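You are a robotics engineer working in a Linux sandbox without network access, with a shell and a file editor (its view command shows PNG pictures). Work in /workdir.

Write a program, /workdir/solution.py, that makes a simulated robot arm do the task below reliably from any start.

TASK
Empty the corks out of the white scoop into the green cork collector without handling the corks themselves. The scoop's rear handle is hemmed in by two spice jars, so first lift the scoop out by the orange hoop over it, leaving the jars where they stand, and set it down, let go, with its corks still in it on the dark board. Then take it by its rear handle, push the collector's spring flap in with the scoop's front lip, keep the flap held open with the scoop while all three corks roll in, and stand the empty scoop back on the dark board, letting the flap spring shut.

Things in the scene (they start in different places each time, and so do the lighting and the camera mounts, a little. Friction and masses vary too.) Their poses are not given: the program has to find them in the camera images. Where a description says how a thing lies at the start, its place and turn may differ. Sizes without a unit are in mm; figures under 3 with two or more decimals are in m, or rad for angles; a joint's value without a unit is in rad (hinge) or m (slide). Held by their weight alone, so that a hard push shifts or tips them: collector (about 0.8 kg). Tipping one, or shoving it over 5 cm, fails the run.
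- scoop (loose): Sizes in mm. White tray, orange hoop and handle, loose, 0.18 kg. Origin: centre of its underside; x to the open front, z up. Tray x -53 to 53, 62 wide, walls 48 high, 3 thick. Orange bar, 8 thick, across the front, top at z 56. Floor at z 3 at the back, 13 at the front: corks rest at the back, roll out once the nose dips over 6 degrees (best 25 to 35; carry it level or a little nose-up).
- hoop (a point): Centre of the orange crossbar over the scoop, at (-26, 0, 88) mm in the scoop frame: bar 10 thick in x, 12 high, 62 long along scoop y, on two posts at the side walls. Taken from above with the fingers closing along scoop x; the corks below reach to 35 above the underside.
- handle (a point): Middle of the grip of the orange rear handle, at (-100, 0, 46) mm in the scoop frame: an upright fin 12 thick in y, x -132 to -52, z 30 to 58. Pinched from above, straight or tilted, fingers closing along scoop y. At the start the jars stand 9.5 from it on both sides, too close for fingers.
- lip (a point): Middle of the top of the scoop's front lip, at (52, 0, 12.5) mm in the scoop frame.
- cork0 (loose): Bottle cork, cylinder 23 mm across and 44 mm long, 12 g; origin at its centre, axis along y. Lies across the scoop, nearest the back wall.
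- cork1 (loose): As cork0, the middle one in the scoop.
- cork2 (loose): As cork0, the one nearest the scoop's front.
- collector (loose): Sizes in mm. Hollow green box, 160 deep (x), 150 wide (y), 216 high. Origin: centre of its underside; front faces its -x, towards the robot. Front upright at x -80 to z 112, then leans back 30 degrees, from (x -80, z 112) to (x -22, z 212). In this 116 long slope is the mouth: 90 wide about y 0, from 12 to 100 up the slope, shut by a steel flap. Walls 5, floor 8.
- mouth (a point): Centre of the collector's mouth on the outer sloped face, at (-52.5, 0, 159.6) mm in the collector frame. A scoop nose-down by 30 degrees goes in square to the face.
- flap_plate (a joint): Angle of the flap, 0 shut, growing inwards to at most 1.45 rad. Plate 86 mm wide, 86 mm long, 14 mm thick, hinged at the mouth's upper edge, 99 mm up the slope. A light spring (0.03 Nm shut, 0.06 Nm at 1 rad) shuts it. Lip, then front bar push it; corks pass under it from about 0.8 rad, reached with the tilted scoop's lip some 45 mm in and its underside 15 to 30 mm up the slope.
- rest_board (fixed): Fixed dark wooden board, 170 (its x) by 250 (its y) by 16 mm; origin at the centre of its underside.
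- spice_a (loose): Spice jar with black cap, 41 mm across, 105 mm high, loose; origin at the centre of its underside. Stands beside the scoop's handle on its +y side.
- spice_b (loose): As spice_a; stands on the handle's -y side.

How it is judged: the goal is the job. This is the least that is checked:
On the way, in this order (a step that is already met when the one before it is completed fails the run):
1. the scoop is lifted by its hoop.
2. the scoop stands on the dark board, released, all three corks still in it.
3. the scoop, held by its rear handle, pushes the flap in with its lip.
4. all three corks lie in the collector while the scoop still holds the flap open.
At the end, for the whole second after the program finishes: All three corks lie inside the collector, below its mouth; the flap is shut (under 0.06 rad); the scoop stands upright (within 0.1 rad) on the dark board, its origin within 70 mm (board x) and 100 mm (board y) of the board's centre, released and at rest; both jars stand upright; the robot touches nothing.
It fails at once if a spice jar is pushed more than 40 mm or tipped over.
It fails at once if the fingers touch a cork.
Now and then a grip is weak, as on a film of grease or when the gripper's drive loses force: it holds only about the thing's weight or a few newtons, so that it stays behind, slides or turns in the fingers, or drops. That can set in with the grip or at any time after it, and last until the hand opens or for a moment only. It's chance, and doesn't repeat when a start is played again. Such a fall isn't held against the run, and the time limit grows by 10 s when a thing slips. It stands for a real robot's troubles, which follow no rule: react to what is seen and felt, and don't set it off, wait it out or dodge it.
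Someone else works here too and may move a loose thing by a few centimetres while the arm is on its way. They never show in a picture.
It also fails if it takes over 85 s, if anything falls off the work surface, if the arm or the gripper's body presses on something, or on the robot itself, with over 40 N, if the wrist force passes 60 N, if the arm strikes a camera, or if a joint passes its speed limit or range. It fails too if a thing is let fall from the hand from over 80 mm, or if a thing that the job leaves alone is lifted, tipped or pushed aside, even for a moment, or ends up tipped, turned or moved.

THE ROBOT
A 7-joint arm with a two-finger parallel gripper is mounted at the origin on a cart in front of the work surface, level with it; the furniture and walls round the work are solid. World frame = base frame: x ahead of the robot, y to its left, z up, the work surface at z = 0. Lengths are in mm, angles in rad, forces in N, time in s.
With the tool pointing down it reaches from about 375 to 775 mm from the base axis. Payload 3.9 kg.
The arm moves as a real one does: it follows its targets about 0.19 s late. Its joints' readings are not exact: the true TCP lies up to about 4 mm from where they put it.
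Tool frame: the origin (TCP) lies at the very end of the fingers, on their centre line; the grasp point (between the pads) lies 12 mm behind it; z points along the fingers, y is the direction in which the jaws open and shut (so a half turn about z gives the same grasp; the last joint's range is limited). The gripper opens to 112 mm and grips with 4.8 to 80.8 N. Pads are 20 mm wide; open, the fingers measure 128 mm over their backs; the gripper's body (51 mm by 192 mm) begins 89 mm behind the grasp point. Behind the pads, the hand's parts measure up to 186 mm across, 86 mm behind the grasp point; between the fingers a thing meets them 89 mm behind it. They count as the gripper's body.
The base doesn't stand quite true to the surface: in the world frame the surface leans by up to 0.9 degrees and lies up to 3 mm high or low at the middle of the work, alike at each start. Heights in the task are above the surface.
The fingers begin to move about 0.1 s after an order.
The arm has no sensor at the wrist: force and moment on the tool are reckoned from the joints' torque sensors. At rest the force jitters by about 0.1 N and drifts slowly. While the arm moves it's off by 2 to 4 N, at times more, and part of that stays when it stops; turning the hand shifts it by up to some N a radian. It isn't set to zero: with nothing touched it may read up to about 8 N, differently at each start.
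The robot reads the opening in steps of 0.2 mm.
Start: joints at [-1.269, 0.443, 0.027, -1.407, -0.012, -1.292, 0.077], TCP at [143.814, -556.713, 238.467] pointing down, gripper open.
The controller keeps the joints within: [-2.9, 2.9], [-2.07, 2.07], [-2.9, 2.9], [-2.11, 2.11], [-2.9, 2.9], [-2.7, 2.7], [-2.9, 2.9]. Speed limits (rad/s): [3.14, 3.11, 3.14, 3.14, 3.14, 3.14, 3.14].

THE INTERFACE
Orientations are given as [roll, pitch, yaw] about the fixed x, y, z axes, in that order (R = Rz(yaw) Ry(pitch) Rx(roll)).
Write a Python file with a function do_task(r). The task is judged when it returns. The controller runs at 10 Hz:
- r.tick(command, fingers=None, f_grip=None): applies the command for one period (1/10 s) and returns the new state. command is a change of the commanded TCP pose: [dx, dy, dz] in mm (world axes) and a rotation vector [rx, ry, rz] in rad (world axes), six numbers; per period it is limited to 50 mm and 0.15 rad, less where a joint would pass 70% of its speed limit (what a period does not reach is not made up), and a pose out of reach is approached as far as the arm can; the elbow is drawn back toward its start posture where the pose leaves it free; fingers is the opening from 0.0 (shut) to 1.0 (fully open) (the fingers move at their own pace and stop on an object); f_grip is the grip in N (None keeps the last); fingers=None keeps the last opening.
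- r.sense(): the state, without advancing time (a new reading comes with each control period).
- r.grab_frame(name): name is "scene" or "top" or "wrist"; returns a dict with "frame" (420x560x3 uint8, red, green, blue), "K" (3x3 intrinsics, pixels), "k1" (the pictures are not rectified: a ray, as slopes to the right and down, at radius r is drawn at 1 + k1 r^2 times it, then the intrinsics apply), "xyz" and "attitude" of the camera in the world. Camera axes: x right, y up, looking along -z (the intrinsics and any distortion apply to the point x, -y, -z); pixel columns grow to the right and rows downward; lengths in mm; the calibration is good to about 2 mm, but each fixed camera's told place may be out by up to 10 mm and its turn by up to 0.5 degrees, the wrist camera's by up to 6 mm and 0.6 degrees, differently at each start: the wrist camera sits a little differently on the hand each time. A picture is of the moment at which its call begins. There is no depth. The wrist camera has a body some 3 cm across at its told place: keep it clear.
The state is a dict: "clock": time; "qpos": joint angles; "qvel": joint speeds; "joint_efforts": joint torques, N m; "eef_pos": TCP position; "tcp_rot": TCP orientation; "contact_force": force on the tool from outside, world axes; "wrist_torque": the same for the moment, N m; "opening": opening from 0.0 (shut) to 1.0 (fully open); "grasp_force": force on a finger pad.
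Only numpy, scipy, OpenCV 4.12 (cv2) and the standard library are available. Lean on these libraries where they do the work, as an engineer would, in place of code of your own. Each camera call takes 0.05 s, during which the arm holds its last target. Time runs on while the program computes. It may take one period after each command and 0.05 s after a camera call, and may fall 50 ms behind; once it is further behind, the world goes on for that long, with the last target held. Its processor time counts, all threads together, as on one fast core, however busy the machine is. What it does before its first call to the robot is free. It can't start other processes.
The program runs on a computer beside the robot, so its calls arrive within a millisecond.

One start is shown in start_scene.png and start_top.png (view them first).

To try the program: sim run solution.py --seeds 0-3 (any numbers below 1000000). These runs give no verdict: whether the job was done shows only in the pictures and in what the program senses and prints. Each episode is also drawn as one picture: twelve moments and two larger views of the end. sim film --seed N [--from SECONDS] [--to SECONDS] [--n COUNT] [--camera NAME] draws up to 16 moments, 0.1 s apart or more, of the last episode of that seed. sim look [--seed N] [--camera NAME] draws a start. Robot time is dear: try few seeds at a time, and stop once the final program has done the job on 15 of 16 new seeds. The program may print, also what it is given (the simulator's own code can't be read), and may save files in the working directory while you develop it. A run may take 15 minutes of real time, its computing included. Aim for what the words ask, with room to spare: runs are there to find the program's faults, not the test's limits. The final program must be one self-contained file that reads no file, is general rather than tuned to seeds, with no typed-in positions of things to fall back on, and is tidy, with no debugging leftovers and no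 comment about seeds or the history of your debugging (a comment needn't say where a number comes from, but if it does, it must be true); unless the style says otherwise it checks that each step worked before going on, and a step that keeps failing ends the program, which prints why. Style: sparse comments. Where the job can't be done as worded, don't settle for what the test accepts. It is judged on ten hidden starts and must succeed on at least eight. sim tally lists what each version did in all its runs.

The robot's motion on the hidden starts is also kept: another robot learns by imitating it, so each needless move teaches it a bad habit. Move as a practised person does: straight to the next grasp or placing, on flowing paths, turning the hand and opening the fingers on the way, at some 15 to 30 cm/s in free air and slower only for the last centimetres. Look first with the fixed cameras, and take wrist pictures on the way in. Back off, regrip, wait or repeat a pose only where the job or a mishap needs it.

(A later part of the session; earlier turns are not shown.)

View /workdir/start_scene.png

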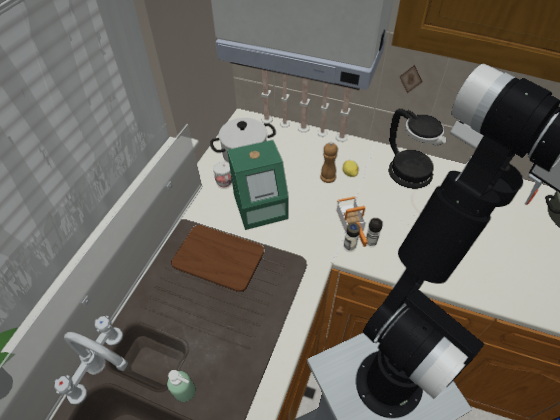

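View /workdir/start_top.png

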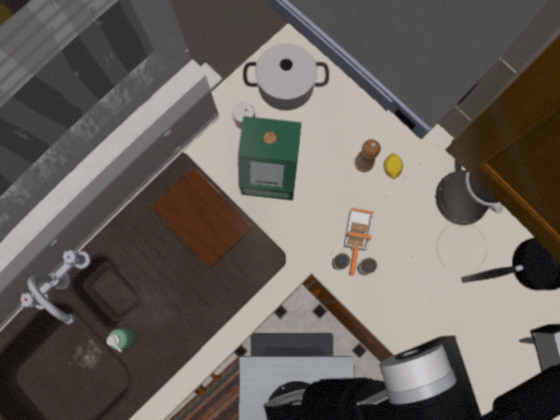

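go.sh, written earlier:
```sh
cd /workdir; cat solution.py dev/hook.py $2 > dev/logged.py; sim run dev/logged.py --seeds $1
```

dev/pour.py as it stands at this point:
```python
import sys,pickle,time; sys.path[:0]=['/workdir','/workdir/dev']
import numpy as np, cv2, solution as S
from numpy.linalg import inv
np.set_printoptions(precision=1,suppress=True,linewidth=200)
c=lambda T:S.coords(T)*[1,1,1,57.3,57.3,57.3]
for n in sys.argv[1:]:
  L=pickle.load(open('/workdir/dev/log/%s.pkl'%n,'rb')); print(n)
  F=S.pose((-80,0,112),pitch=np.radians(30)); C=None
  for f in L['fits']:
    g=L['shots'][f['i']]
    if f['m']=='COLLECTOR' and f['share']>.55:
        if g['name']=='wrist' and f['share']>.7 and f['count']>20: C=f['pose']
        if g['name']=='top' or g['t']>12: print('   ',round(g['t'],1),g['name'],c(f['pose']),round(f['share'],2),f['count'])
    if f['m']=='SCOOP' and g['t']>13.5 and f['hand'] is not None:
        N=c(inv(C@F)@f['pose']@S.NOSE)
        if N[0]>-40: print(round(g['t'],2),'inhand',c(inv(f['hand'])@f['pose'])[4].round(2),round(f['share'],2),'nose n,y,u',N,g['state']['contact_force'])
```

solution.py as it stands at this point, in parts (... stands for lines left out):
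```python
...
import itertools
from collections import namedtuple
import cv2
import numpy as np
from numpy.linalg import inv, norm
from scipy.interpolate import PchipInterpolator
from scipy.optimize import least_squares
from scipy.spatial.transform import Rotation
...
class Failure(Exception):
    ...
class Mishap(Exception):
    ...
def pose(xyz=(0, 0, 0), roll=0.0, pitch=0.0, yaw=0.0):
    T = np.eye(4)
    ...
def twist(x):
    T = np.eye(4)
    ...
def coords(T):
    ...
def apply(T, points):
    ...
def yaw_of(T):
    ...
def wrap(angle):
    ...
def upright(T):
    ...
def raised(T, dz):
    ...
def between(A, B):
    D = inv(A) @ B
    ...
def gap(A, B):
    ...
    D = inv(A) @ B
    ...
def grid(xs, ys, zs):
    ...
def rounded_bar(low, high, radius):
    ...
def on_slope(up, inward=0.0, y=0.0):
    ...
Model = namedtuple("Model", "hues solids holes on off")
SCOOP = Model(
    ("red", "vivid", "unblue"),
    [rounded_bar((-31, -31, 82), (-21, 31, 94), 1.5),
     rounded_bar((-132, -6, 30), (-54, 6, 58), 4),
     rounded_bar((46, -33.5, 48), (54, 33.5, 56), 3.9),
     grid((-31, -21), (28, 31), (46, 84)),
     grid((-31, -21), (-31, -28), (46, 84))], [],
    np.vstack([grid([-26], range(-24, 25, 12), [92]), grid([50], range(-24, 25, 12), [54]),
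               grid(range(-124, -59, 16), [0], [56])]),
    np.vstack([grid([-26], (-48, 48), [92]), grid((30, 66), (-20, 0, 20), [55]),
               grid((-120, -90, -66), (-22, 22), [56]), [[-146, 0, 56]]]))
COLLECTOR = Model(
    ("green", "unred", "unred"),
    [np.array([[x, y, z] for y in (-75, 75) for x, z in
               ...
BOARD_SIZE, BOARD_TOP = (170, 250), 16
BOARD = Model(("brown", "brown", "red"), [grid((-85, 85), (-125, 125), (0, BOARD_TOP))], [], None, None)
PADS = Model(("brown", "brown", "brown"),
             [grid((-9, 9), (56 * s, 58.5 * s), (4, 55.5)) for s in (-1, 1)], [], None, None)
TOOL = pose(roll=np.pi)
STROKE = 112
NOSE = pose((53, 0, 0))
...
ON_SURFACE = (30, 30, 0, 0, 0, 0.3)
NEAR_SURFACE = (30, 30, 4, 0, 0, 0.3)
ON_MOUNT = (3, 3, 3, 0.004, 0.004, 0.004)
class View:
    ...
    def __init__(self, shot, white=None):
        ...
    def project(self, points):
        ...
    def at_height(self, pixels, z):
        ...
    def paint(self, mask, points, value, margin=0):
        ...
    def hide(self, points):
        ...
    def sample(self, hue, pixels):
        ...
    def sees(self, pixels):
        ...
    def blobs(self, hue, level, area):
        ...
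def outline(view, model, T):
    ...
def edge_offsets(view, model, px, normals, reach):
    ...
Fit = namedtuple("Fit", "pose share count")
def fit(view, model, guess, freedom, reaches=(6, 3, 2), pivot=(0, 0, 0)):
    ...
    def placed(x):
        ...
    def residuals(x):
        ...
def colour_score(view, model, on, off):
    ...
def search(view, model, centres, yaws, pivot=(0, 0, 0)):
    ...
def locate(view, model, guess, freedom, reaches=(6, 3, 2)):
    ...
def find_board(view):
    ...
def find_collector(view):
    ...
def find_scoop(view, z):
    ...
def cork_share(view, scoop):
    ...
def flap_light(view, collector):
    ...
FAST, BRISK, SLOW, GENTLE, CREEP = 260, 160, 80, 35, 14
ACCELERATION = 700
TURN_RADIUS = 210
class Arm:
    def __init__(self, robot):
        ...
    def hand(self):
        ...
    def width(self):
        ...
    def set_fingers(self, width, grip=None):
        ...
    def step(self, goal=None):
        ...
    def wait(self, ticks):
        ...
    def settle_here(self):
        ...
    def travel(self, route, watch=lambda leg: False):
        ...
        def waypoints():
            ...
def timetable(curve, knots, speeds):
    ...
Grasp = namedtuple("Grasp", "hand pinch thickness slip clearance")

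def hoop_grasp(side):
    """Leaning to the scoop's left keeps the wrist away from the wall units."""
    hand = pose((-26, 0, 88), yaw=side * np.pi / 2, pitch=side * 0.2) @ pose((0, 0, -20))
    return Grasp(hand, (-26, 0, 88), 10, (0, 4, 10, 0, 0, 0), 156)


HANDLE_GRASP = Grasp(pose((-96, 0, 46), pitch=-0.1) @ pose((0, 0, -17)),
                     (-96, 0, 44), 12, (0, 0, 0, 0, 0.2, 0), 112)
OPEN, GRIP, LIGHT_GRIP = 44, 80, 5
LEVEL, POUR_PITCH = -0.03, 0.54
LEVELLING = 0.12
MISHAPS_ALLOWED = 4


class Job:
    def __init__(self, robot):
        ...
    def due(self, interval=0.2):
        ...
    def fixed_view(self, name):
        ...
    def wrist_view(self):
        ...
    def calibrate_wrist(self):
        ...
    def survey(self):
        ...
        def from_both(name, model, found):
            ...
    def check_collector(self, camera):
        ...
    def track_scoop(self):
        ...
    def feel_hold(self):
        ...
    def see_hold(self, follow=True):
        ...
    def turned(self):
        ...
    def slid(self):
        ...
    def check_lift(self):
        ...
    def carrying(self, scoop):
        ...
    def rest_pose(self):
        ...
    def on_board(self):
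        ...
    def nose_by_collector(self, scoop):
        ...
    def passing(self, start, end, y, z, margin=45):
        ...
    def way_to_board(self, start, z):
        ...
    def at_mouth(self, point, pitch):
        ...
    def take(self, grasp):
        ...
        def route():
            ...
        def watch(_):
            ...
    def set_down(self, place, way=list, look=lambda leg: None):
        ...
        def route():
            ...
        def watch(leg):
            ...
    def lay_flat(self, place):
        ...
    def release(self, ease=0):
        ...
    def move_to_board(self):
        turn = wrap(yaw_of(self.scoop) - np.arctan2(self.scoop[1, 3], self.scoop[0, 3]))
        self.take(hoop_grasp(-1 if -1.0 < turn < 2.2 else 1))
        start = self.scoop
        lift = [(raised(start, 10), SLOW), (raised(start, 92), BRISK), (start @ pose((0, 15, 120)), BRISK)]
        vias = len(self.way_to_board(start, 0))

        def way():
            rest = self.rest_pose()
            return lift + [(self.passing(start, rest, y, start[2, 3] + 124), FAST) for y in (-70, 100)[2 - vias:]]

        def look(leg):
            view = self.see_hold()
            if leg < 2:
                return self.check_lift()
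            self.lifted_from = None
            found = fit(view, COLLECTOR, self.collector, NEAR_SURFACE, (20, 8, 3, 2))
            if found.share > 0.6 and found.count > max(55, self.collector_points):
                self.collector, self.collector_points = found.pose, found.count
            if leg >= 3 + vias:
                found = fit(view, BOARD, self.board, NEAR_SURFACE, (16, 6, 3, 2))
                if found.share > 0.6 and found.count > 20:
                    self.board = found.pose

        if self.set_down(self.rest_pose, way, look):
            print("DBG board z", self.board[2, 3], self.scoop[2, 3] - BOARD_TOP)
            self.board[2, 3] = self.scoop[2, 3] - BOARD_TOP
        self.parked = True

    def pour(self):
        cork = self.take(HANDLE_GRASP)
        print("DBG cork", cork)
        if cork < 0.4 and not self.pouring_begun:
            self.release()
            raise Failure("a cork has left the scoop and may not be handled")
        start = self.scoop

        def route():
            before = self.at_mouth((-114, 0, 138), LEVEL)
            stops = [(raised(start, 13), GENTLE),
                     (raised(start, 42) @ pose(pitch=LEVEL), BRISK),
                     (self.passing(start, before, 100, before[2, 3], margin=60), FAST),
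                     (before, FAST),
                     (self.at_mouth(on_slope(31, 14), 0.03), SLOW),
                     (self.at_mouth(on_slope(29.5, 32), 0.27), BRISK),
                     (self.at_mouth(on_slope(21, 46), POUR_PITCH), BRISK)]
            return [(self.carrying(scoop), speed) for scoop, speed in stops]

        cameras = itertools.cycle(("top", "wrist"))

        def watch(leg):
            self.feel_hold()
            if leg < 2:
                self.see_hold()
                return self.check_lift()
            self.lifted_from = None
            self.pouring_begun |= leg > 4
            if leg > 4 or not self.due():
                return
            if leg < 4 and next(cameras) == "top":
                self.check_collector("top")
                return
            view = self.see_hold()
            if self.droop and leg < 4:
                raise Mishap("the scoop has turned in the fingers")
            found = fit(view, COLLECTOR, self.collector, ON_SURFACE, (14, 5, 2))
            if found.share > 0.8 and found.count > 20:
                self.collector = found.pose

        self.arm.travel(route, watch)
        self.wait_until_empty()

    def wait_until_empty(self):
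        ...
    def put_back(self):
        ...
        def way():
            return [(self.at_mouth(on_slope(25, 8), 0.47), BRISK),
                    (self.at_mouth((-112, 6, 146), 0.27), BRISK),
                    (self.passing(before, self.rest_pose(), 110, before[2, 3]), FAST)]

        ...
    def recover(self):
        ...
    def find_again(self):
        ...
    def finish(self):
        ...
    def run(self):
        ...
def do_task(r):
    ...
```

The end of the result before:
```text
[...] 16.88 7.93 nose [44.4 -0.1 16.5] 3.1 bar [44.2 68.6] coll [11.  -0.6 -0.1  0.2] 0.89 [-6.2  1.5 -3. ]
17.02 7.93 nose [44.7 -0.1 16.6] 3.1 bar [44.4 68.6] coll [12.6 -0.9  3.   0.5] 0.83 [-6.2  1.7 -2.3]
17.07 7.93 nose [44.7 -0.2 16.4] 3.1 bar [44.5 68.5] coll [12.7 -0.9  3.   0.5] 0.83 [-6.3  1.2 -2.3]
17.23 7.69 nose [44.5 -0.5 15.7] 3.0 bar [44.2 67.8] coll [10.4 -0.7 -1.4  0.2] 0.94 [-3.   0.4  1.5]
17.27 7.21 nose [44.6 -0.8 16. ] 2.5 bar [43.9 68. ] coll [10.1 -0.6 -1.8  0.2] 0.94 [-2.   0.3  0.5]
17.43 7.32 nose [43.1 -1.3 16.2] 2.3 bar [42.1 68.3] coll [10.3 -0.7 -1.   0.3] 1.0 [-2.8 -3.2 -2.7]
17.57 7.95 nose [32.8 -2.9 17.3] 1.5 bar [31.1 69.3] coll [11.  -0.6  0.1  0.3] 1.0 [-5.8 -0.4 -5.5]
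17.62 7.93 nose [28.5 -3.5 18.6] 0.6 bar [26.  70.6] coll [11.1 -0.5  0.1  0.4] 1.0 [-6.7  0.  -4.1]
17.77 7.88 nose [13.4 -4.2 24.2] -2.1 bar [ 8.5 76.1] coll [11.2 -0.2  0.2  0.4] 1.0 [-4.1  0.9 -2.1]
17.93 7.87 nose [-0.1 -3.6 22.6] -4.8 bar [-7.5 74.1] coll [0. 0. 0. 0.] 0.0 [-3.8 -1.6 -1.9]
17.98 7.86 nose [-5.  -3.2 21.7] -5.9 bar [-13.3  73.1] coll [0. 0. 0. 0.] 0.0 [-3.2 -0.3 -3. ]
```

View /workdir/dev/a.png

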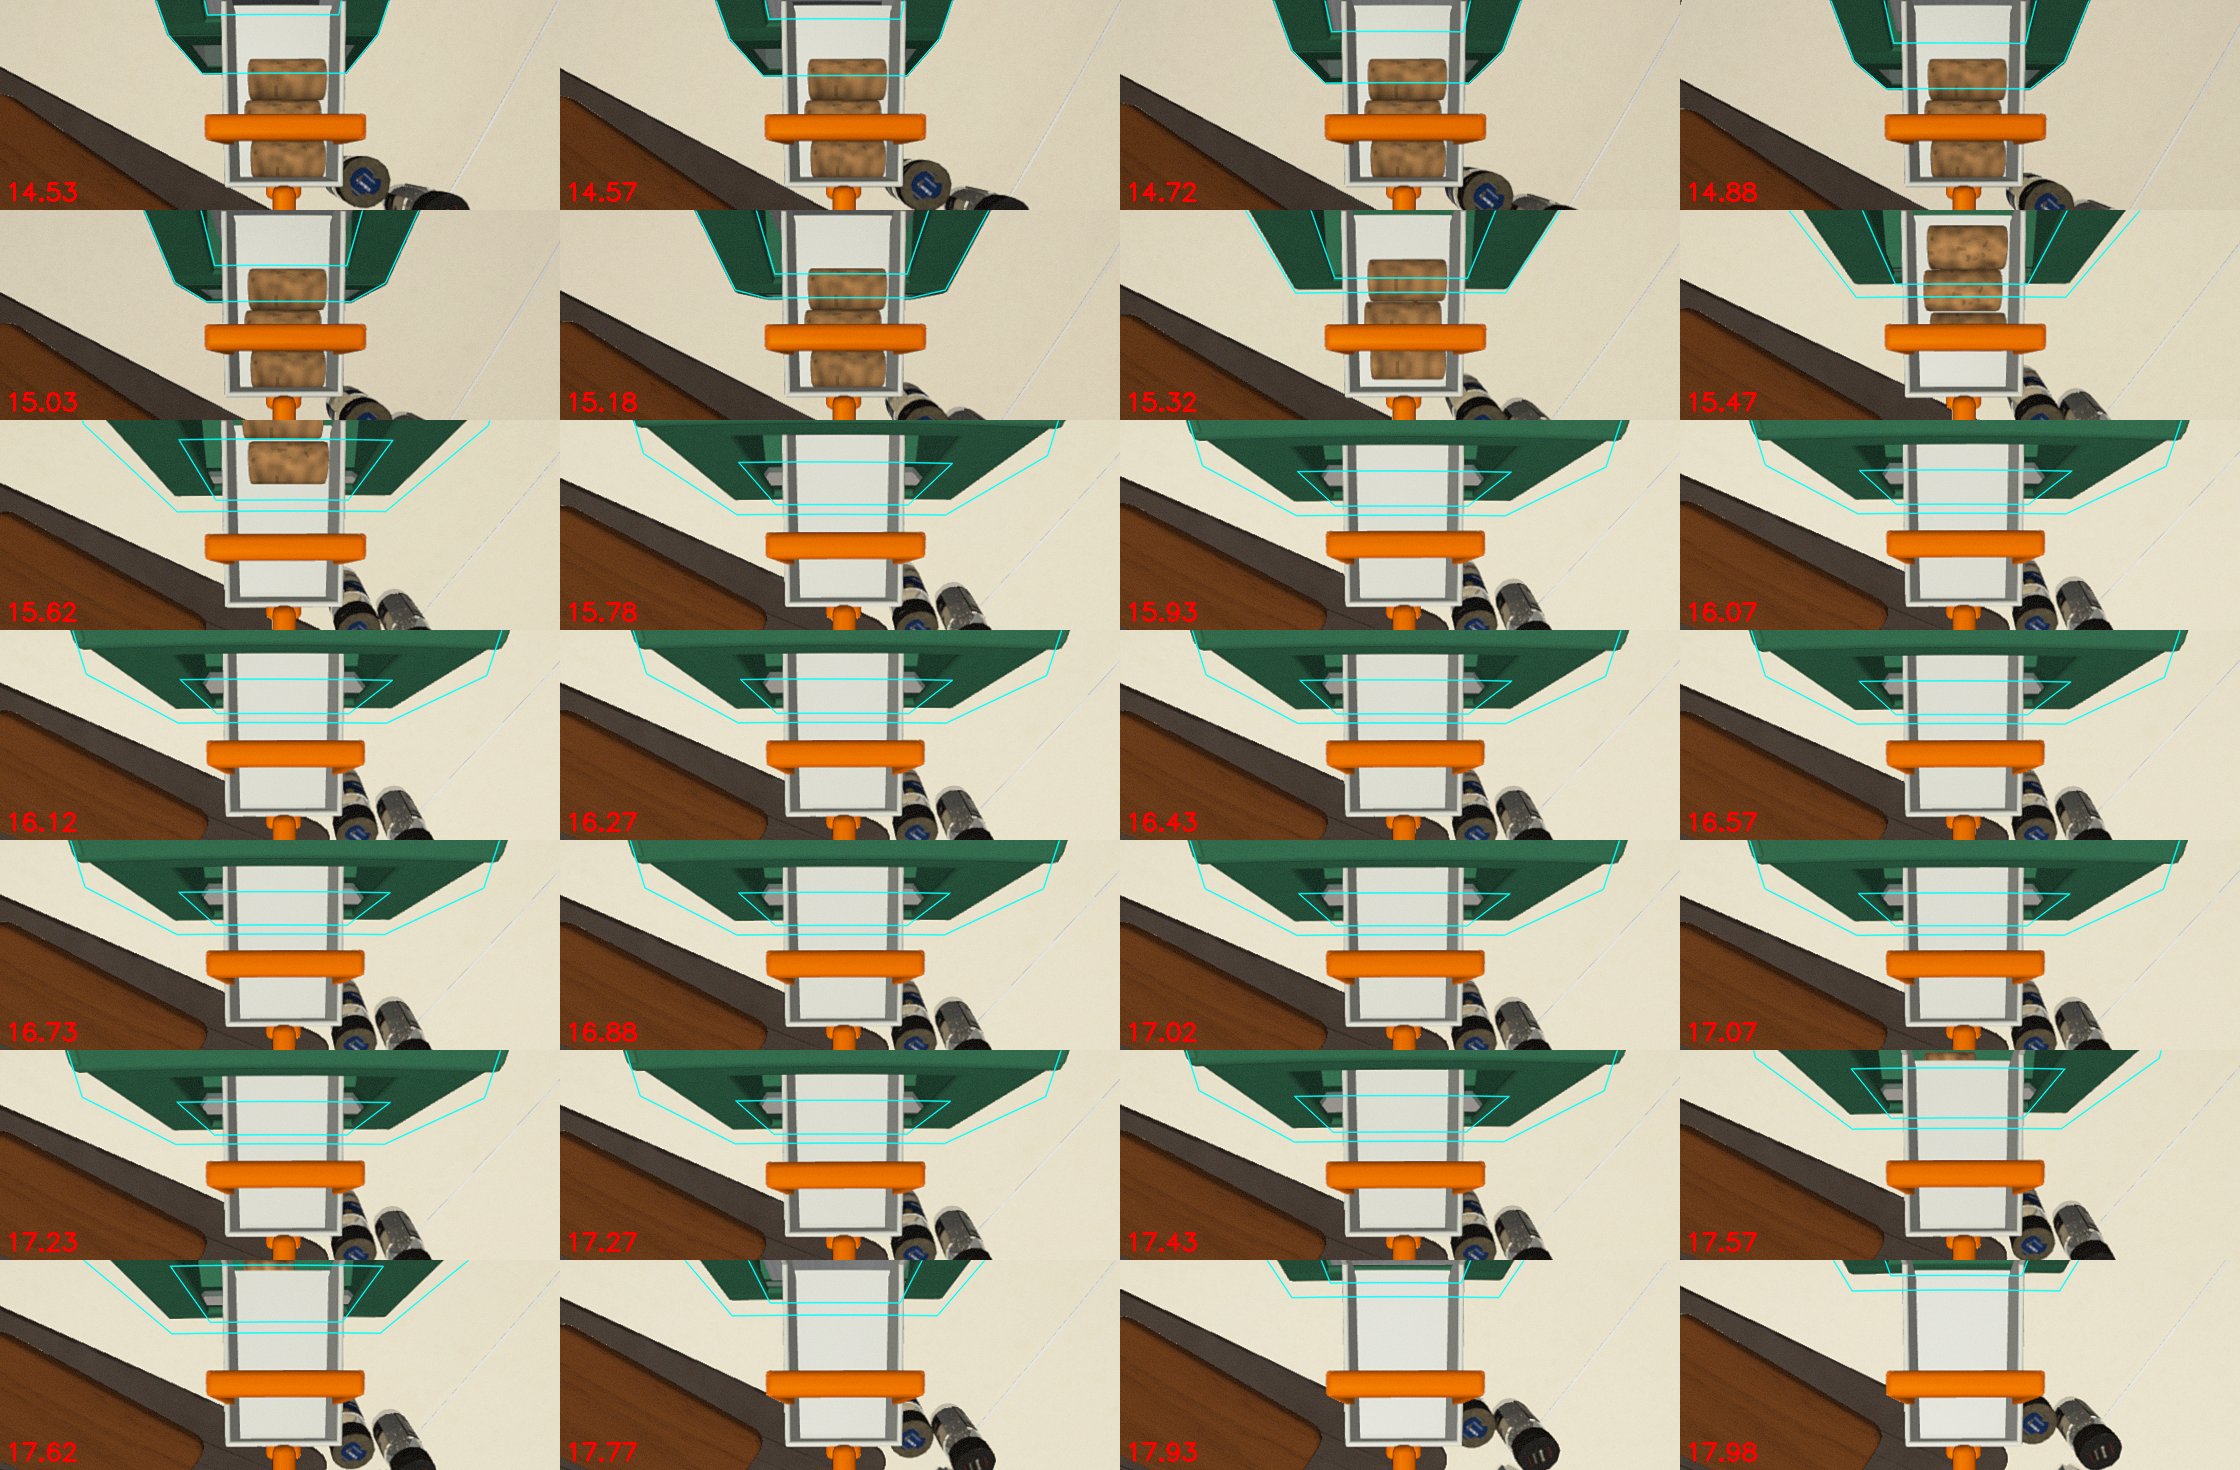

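```bash
cd /workdir; python3 - <<'E'
s=open('solution.py').read()
def rep(a,b):
    global s
    assert s.count(a)==1,a
    s=s.replace(a,b)
rep('pose((-96, 0, 46), pitch','pose((-90, 0, 46), pitch'); rep('(-96, 0, 44), 12','(-90, 0, 44), 12')
rep('before = self.at_mouth((-114, 0, 138), LEVEL)','before = self.at_mouth((-114, 0, 136), LEVEL)')
rep('on_slope(31, 14), 0.03','on_slope(22.5, 6), 0.04')
rep('on_slope(29.5, 32), 0.27','on_slope(22.5, 19), 0.3')
rep('on_slope(21, 46), POUR','on_slope(19, 47), POUR')
rep('on_slope(25, 8), 0.47','on_slope(22, 4), 0.48')
rep('''        start = self.scoop
        lift =''','''        start = self.scoop
        if not self.collector_points:
            self.collector[2, 3] = min(start[2, 3], self.board[2, 3])
        lift =''')
open('solution.py','w').write(s)
E
sed -i 's/-96,0,44/-90,0,44/' dev/pour2.py; sh dev/go.sh 0 dev/dense.py | tee dev/out; python3 dev/pour2.py $(grep -o '[0-9]*\.pkl' dev/out | cut -d. -f1)
```

View /workdir/dev/a.png

```text
seed 0: ran (22.91 s, 0.16 s of it while the program computed)
  peaks (forces smoothed over 0.04 s; joint_speed as a share of its limit): {'wrist_N': 23.4, 'joint_speed': 0.47}
  printed:
    8.8 DBG board z 3.0247862581173317 3.7924959499461153
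    11.9 DBG cork 0.5683304098229948
    21.6 DBG flap 0.9978571968245603
    21.6 done: the scoop is emptied and back on the board
    /workdir/dev/log/7150928638.pkl
seed 0 drawn, picture: /workdir/pics/film_20_0.png
1 run
[703.8  19.3  -2.    0.    0.  -15.7]
14.5 5.77 nose [-10.2  -4.4  18.9] -29.9 bar [-38.7  62.5] coll [ 0.  -0.   1.2 -0.1] 1.0 [-6.7 -0.8 -5.9]
14.55 5.78 nose [-7.2 -3.5 19.7] -29.5 bar [-35.5  63.5] coll [ 0.  -0.1  0.8 -0.2] 1.0 [-4.6 -1.1 -6.2]
14.7 5.71 nose [ 1.1 -2.1 22.3] -28.6 bar [-26.4  66.5] coll [-0.2 -0.1  1.2 -0.1] 1.0 [-6.5 -0.1 -6.9]
14.85 5.76 nose [ 7.7 -1.1 23.7] -26.5 bar [-18.1  68.9] coll [-0.4 -0.1  1.3 -0. ] 1.0 [-5.8 -0.3 -5.5]
15.0 5.76 nose [13.2 -0.7 24.7] -22.4 bar [-9.4 71.6] coll [-0.7 -0.1  1.   0. ] 1.0 [-6.7 -1.  -3.6]
15.15 5.76 nose [16.8 -0.6 24.6] -17.3 bar [-1.6 73.4] coll [-1.4 -0.2  0.5  0.1] 1.0 [-6.3 -0.7 -2.3]
15.3 5.68 nose [21.8 -0.3 23.4] -12.1 bar [ 8.  73.6] coll [-2.  -0.3 -0.4  0.2] 1.0 [-8.3  0.4 -4.4]
15.45 5.97 nose [29.8  0.1 21.2] -6.7 bar [20.8 72.5] coll [-2.2 -0.5 -0.3  0.2] 1.0 [-8.8  0.1 -2.7]
15.6 6.6 nose [39.2  0.5 18.4] -1.7 bar [34.7 70.3] coll [-0.7 -0.8  2.8  0.5] 0.92 [-2.8  0.4 -4.2]
15.75 7.64 nose [43.9  0.9 13.5] 1.9 bar [42.7 65.6] coll [-0.7 -1.   3.1  0.3] 0.95 [-4.8  1.2 -4. ]
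15.9 8.82 nose [43.7  1.1 10.8] 3.9 bar [44.3 62.9] coll [-0.8 -1.   3.1  0.3] 0.97 [-5.9  2.  -3.7]
15.95 8.82 nose [43.8  0.9 11.5] 3.9 bar [44.3 63.6] coll [-0.8 -1.   3.1  0.3] 0.9 [-6.   2.  -3.5]
16.1 9.43 nose [43.   0.5 11.1] 4.5 bar [44.1 63.1] coll [-0.9 -1.   3.   0.3] 0.93 [-6.3  2.  -3.6]
16.25 9.67 nose [43.   0.3 10.6] 4.7 bar [44.3 62.7] coll [-0.8 -1.   3.1  0.4] 0.9 [-6.3  2.  -3. ]
16.4 9.66 nose [43.4  0.1 10.7] 4.7 bar [44.6 62.8] coll [-0.9 -1.1  3.1  0.3] 0.95 [-6.4  2.  -2.9]
16.55 9.63 nose [43.7 -0.  10.8] 4.7 bar [44.9 62.9] coll [-0.8 -1.1  3.   0.3] 0.95 [-6.1  2.1 -2.8]
16.7 9.64 nose [44.  -0.1 10.9] 4.7 bar [45.2 62.9] coll [-0.8 -1.1  3.   0.4] 0.9 [-6.6  2.3 -3.2]
16.85 9.68 nose [44.2 -0.1 10.8] 4.7 bar [45.4 62.9] coll [-0.8 -1.1  3.1  0.3] 0.93 [-5.8  1.8 -2.9]
16.9 9.66 nose [44.2 -0.1 10.8] 4.7 bar [45.5 62.9] coll [-0.8 -1.1  3.1  0.3] 0.9 [-6.2  1.2 -3.6]
17.05 9.66 nose [43.6 -0.4  9.2] 4.9 bar [45.  61.3] coll [-0.8 -1.1  3.1  0.3] 0.93 [-4.9  1.5 -3. ]
17.2 9.53 nose [42.  -1.4  7.3] 4.7 bar [43.3 59.4] coll [-0.8 -1.   3.   0.3] 0.97 [-4.8 -0.6 -4.5]
17.25 9.68 nose [40.2 -1.4  7.6] 4.4 bar [41.2 59.7] coll [-0.7 -1.   3.   0.3] 0.95 [-5.2  0.3 -4.5]
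17.4 9.78 nose [29.9 -3.1 13.7] 2.8 bar [29.4 65.8] coll [-0.8 -0.8  2.7  0.5] 0.86 [-5.6 -3.  -4.8]
17.55 9.28 nose [17.2 -4.1 18.7] -0.3 bar [13.9 70.7] coll [-2.4 -0.5 -0.7  0.2] 1.0 [-5.7  0.  -5.6]
17.6 9.22 nose [12.5 -3.8 20.1] -1.5 bar [ 8.1 72. ] coll [-2.1 -0.4 -0.3  0.2] 1.0 [-6.2 -1.  -5.3]
17.75 9.21 nose [-2.6 -3.  22.4] -4.6 bar [-9.7 74. ] coll [-2.1 -0.2 -0.7  0.1] 1.0 [-3.9  0.8 -2.5]
```

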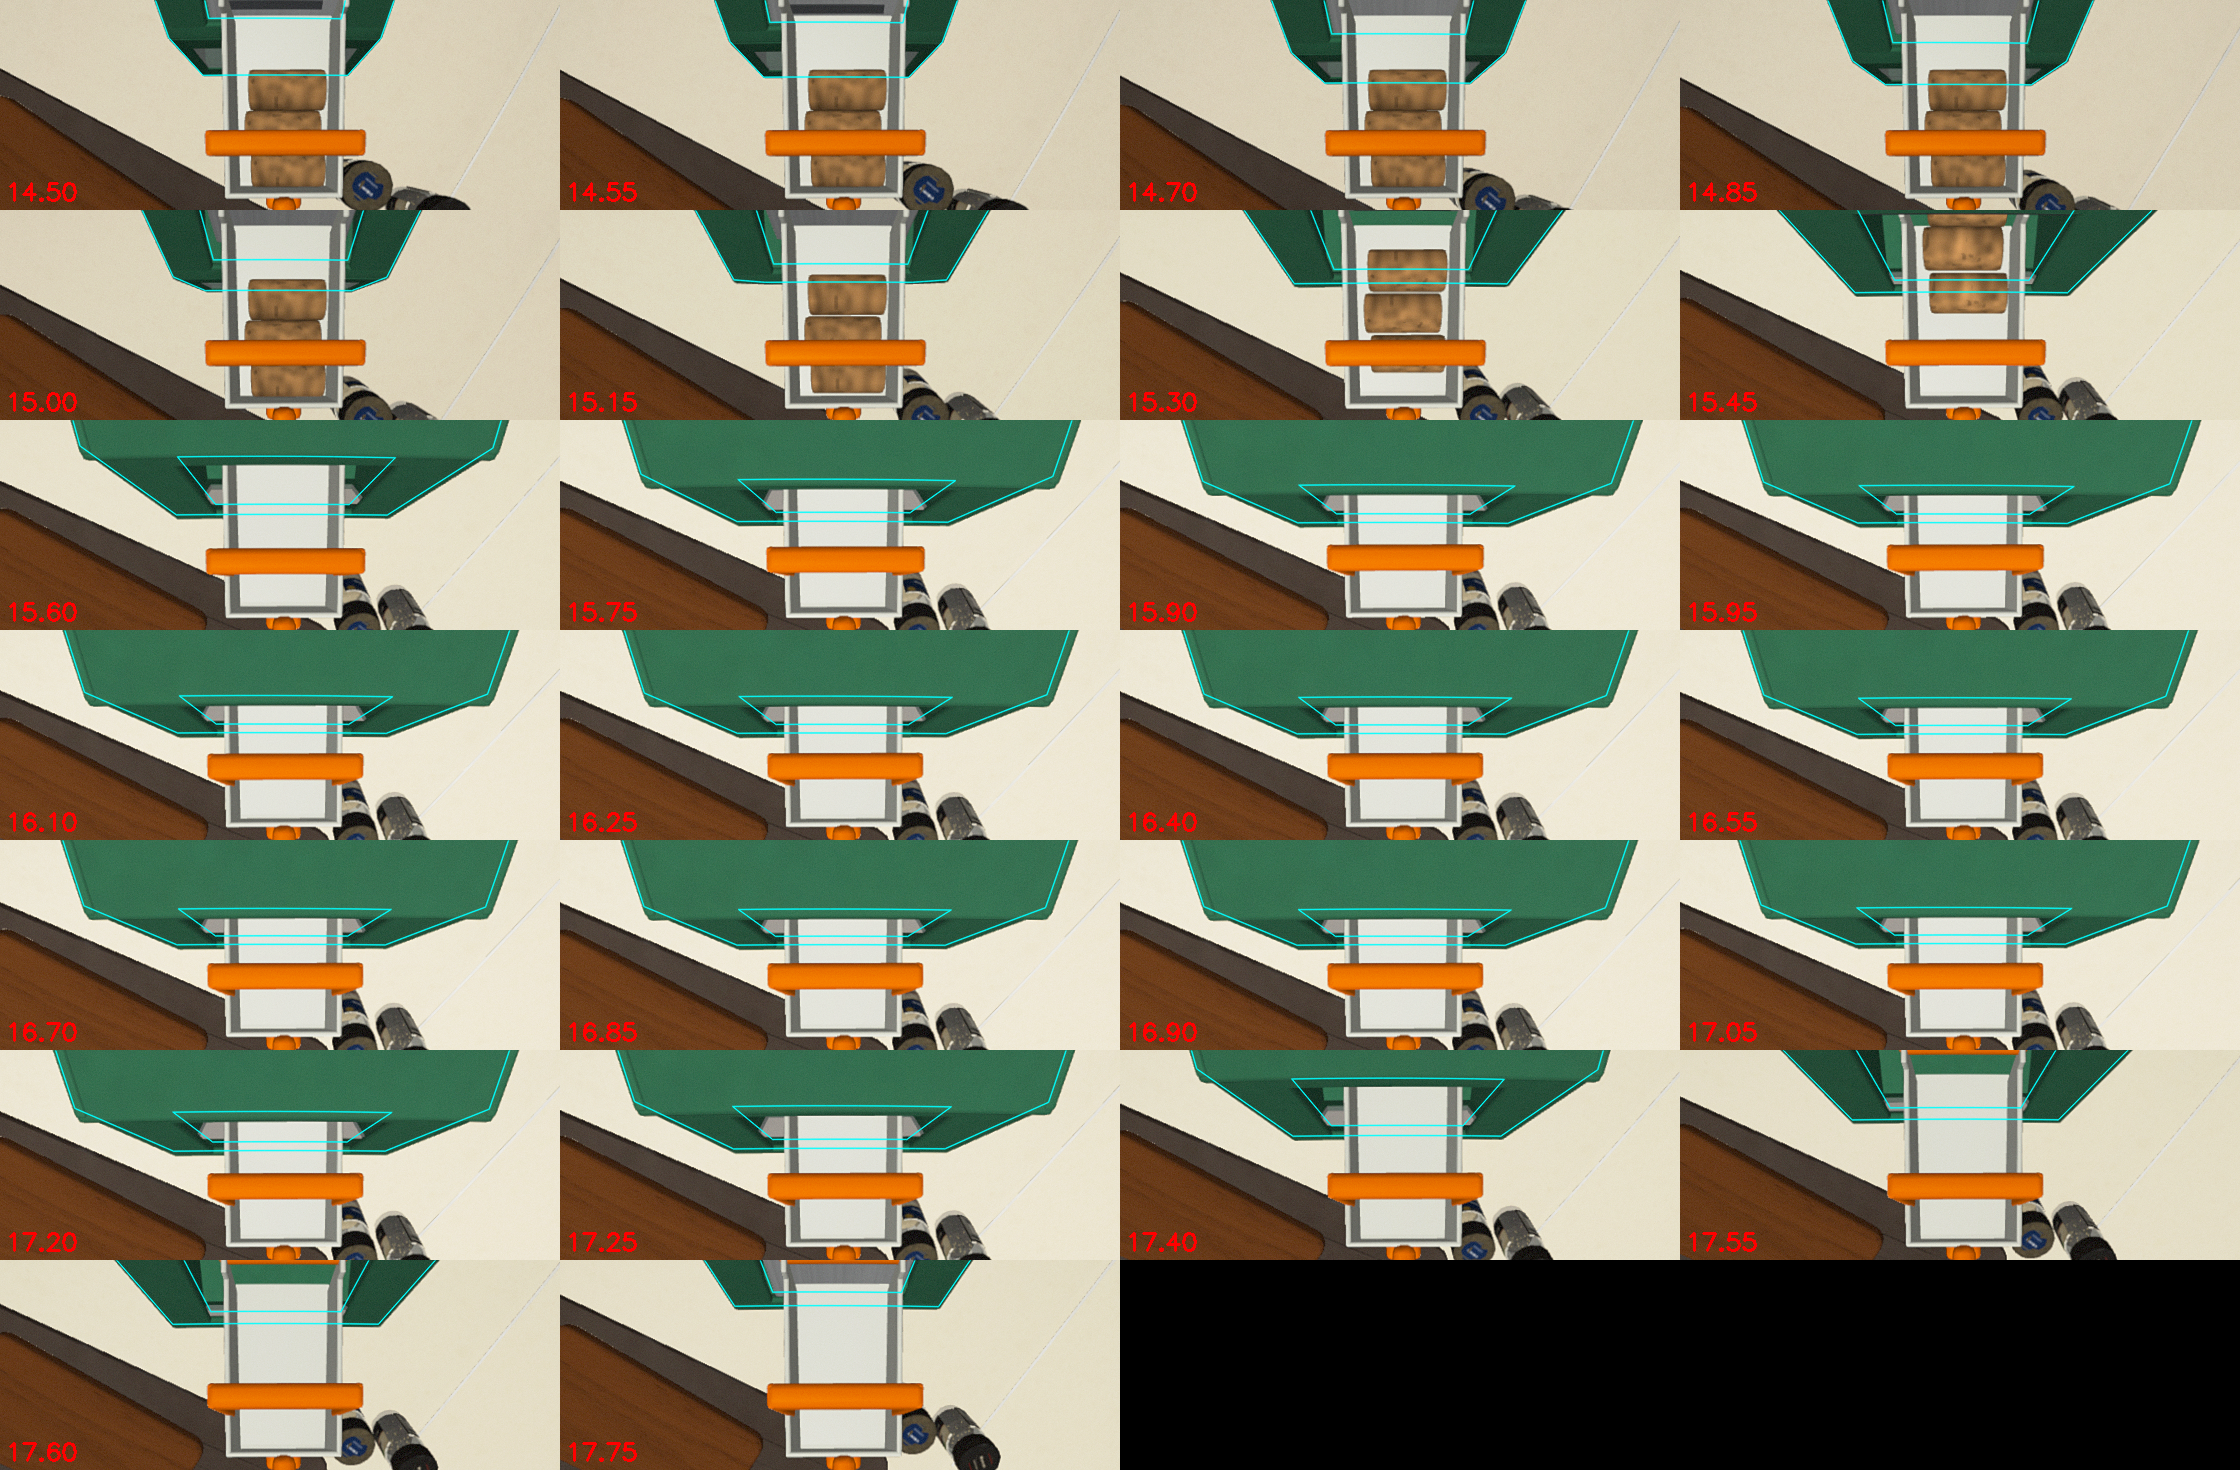

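```bash
cd /workdir; sed -i 's/pitch=-0.1) @ pose((0, 0, -17))/pitch=-0.1) @ pose((0, 0, -30))/; s/LEVEL, POUR_PITCH = -0.03, 0.54/LEVEL, POUR_PITCH = -0.03, 0.47/; s/on_slope(19, 47), POUR/on_slope(21, 48), POUR/; s/on_slope(22, 4), 0.48/on_slope(22, 4), 0.42/' solution.py
cat > dev/hold.py <<'E'
import sys,pickle; sys.path[:0]=['/workdir','/workdir/dev']
import numpy as np, solution as S
from numpy.linalg import inv
for n in sys.argv[1:]:
  L=pickle.load(open('/workdir/dev/log/%s.pkl'%n,'rb'))
  print(n,' '.join('%.1f:%.1f'%(L['shots'][f['i']]['t'],S.coords(inv(f['hand'])@f['pose'])[4]*57.3) for f in L['fits'] if f['m']=='SCOOP' and f['free'][4]>0))
E
python3 dev/hold.py 6908139478 6913672904 6927135454 6917189258;  sh dev/go.sh 0 | tee dev/out; python3 dev/hold.py $(grep -o '[0-9]*\.pkl' dev/out | cut -d. -f1)
```

```text
6908139478 12.3:5.6 12.4:5.6 12.6:5.6 12.7:5.6 13.2:5.7 13.7:5.7 14.2:5.7 14.5:5.7 14.7:5.7 16.2:7.8 16.8:7.9 17.1:7.1 17.3:7.9 17.6:7.7 17.8:7.7 18.1:7.7 18.3:7.7 18.6:7.7 18.8:7.8 19.1:7.7 19.3:7.7
6913672904 12.1:5.7 12.3:5.7 12.4:5.7 12.6:5.7 13.1:5.7 13.6:5.7 14.1:5.7 14.3:5.7 14.6:5.7 14.8:5.2 16.1:5.2 16.7:5.6 17.0:4.9 17.2:5.5 17.5:5.3 17.7:5.3 18.0:5.3 18.2:5.3 18.5:5.3 18.7:5.3 19.0:5.3 19.2:5.3
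6927135454 12.1:5.7 12.2:5.9 12.3:5.9 12.5:5.9 13.0:5.9 13.5:5.9 14.0:5.9 14.2:5.9 14.5:5.9 15.8:8.1 16.4:8.8 16.6:8.0 16.9:8.9 17.1:8.8 17.4:8.8 17.6:8.7 17.9:8.7 18.1:8.8 18.4:8.8 18.6:8.7 18.9:8.8
6917189258 12.2:5.7 12.4:5.8 12.5:5.8 12.7:5.8 13.2:5.9 13.7:5.8 14.2:5.9 14.4:5.9 14.7:5.9 16.0:8.5 16.7:9.2 16.9:8.6 17.2:14.1 17.2:15.7 17.4:15.1 17.4:54.2 17.6:15.2 17.6:54.2 17.9:15.1 17.9:54.2 18.1:15.6 18.1:54.2 18.4:15.1 18.4:54.2 18.6:15.3 18.6:54.2 18.9:17.8 18.9:17.8 19.1:15.4 19.1:17.8 19.4:17.9 19.4:17.8
seed 0: ran (22.17 s, 0.12 s of it while the program computed)
  peaks (forces smoothed over 0.04 s; joint_speed as a share of its limit): {'wrist_N': 22.41, 'joint_speed': 0.47}
  printed:
    8.8 DBG board z 3.0754790070994718 3.7379223688415664
    12.1 DBG cork 0.575616631430585
    20.9 DBG flap 0.9994055565141744
    20.9 done: the scoop is emptied and back on the board
    /workdir/dev/log/7222443015.pkl
seed 0 drawn, picture: /workdir/pics/film_21_0.png
1 run
7222443015 12.2:5.7 12.3:5.7 12.5:5.7 12.6:5.7 13.1:5.7 13.6:5.7 14.1:5.7 14.4:5.7 14.6:5.7 15.9:6.9 16.5:7.2 16.8:7.2 17.0:7.2 17.3:7.1 17.5:7.1 17.8:7.1 18.0:7.1 18.3:7.1 18.5:7.1 18.8:7.1 19.0:7.1
```

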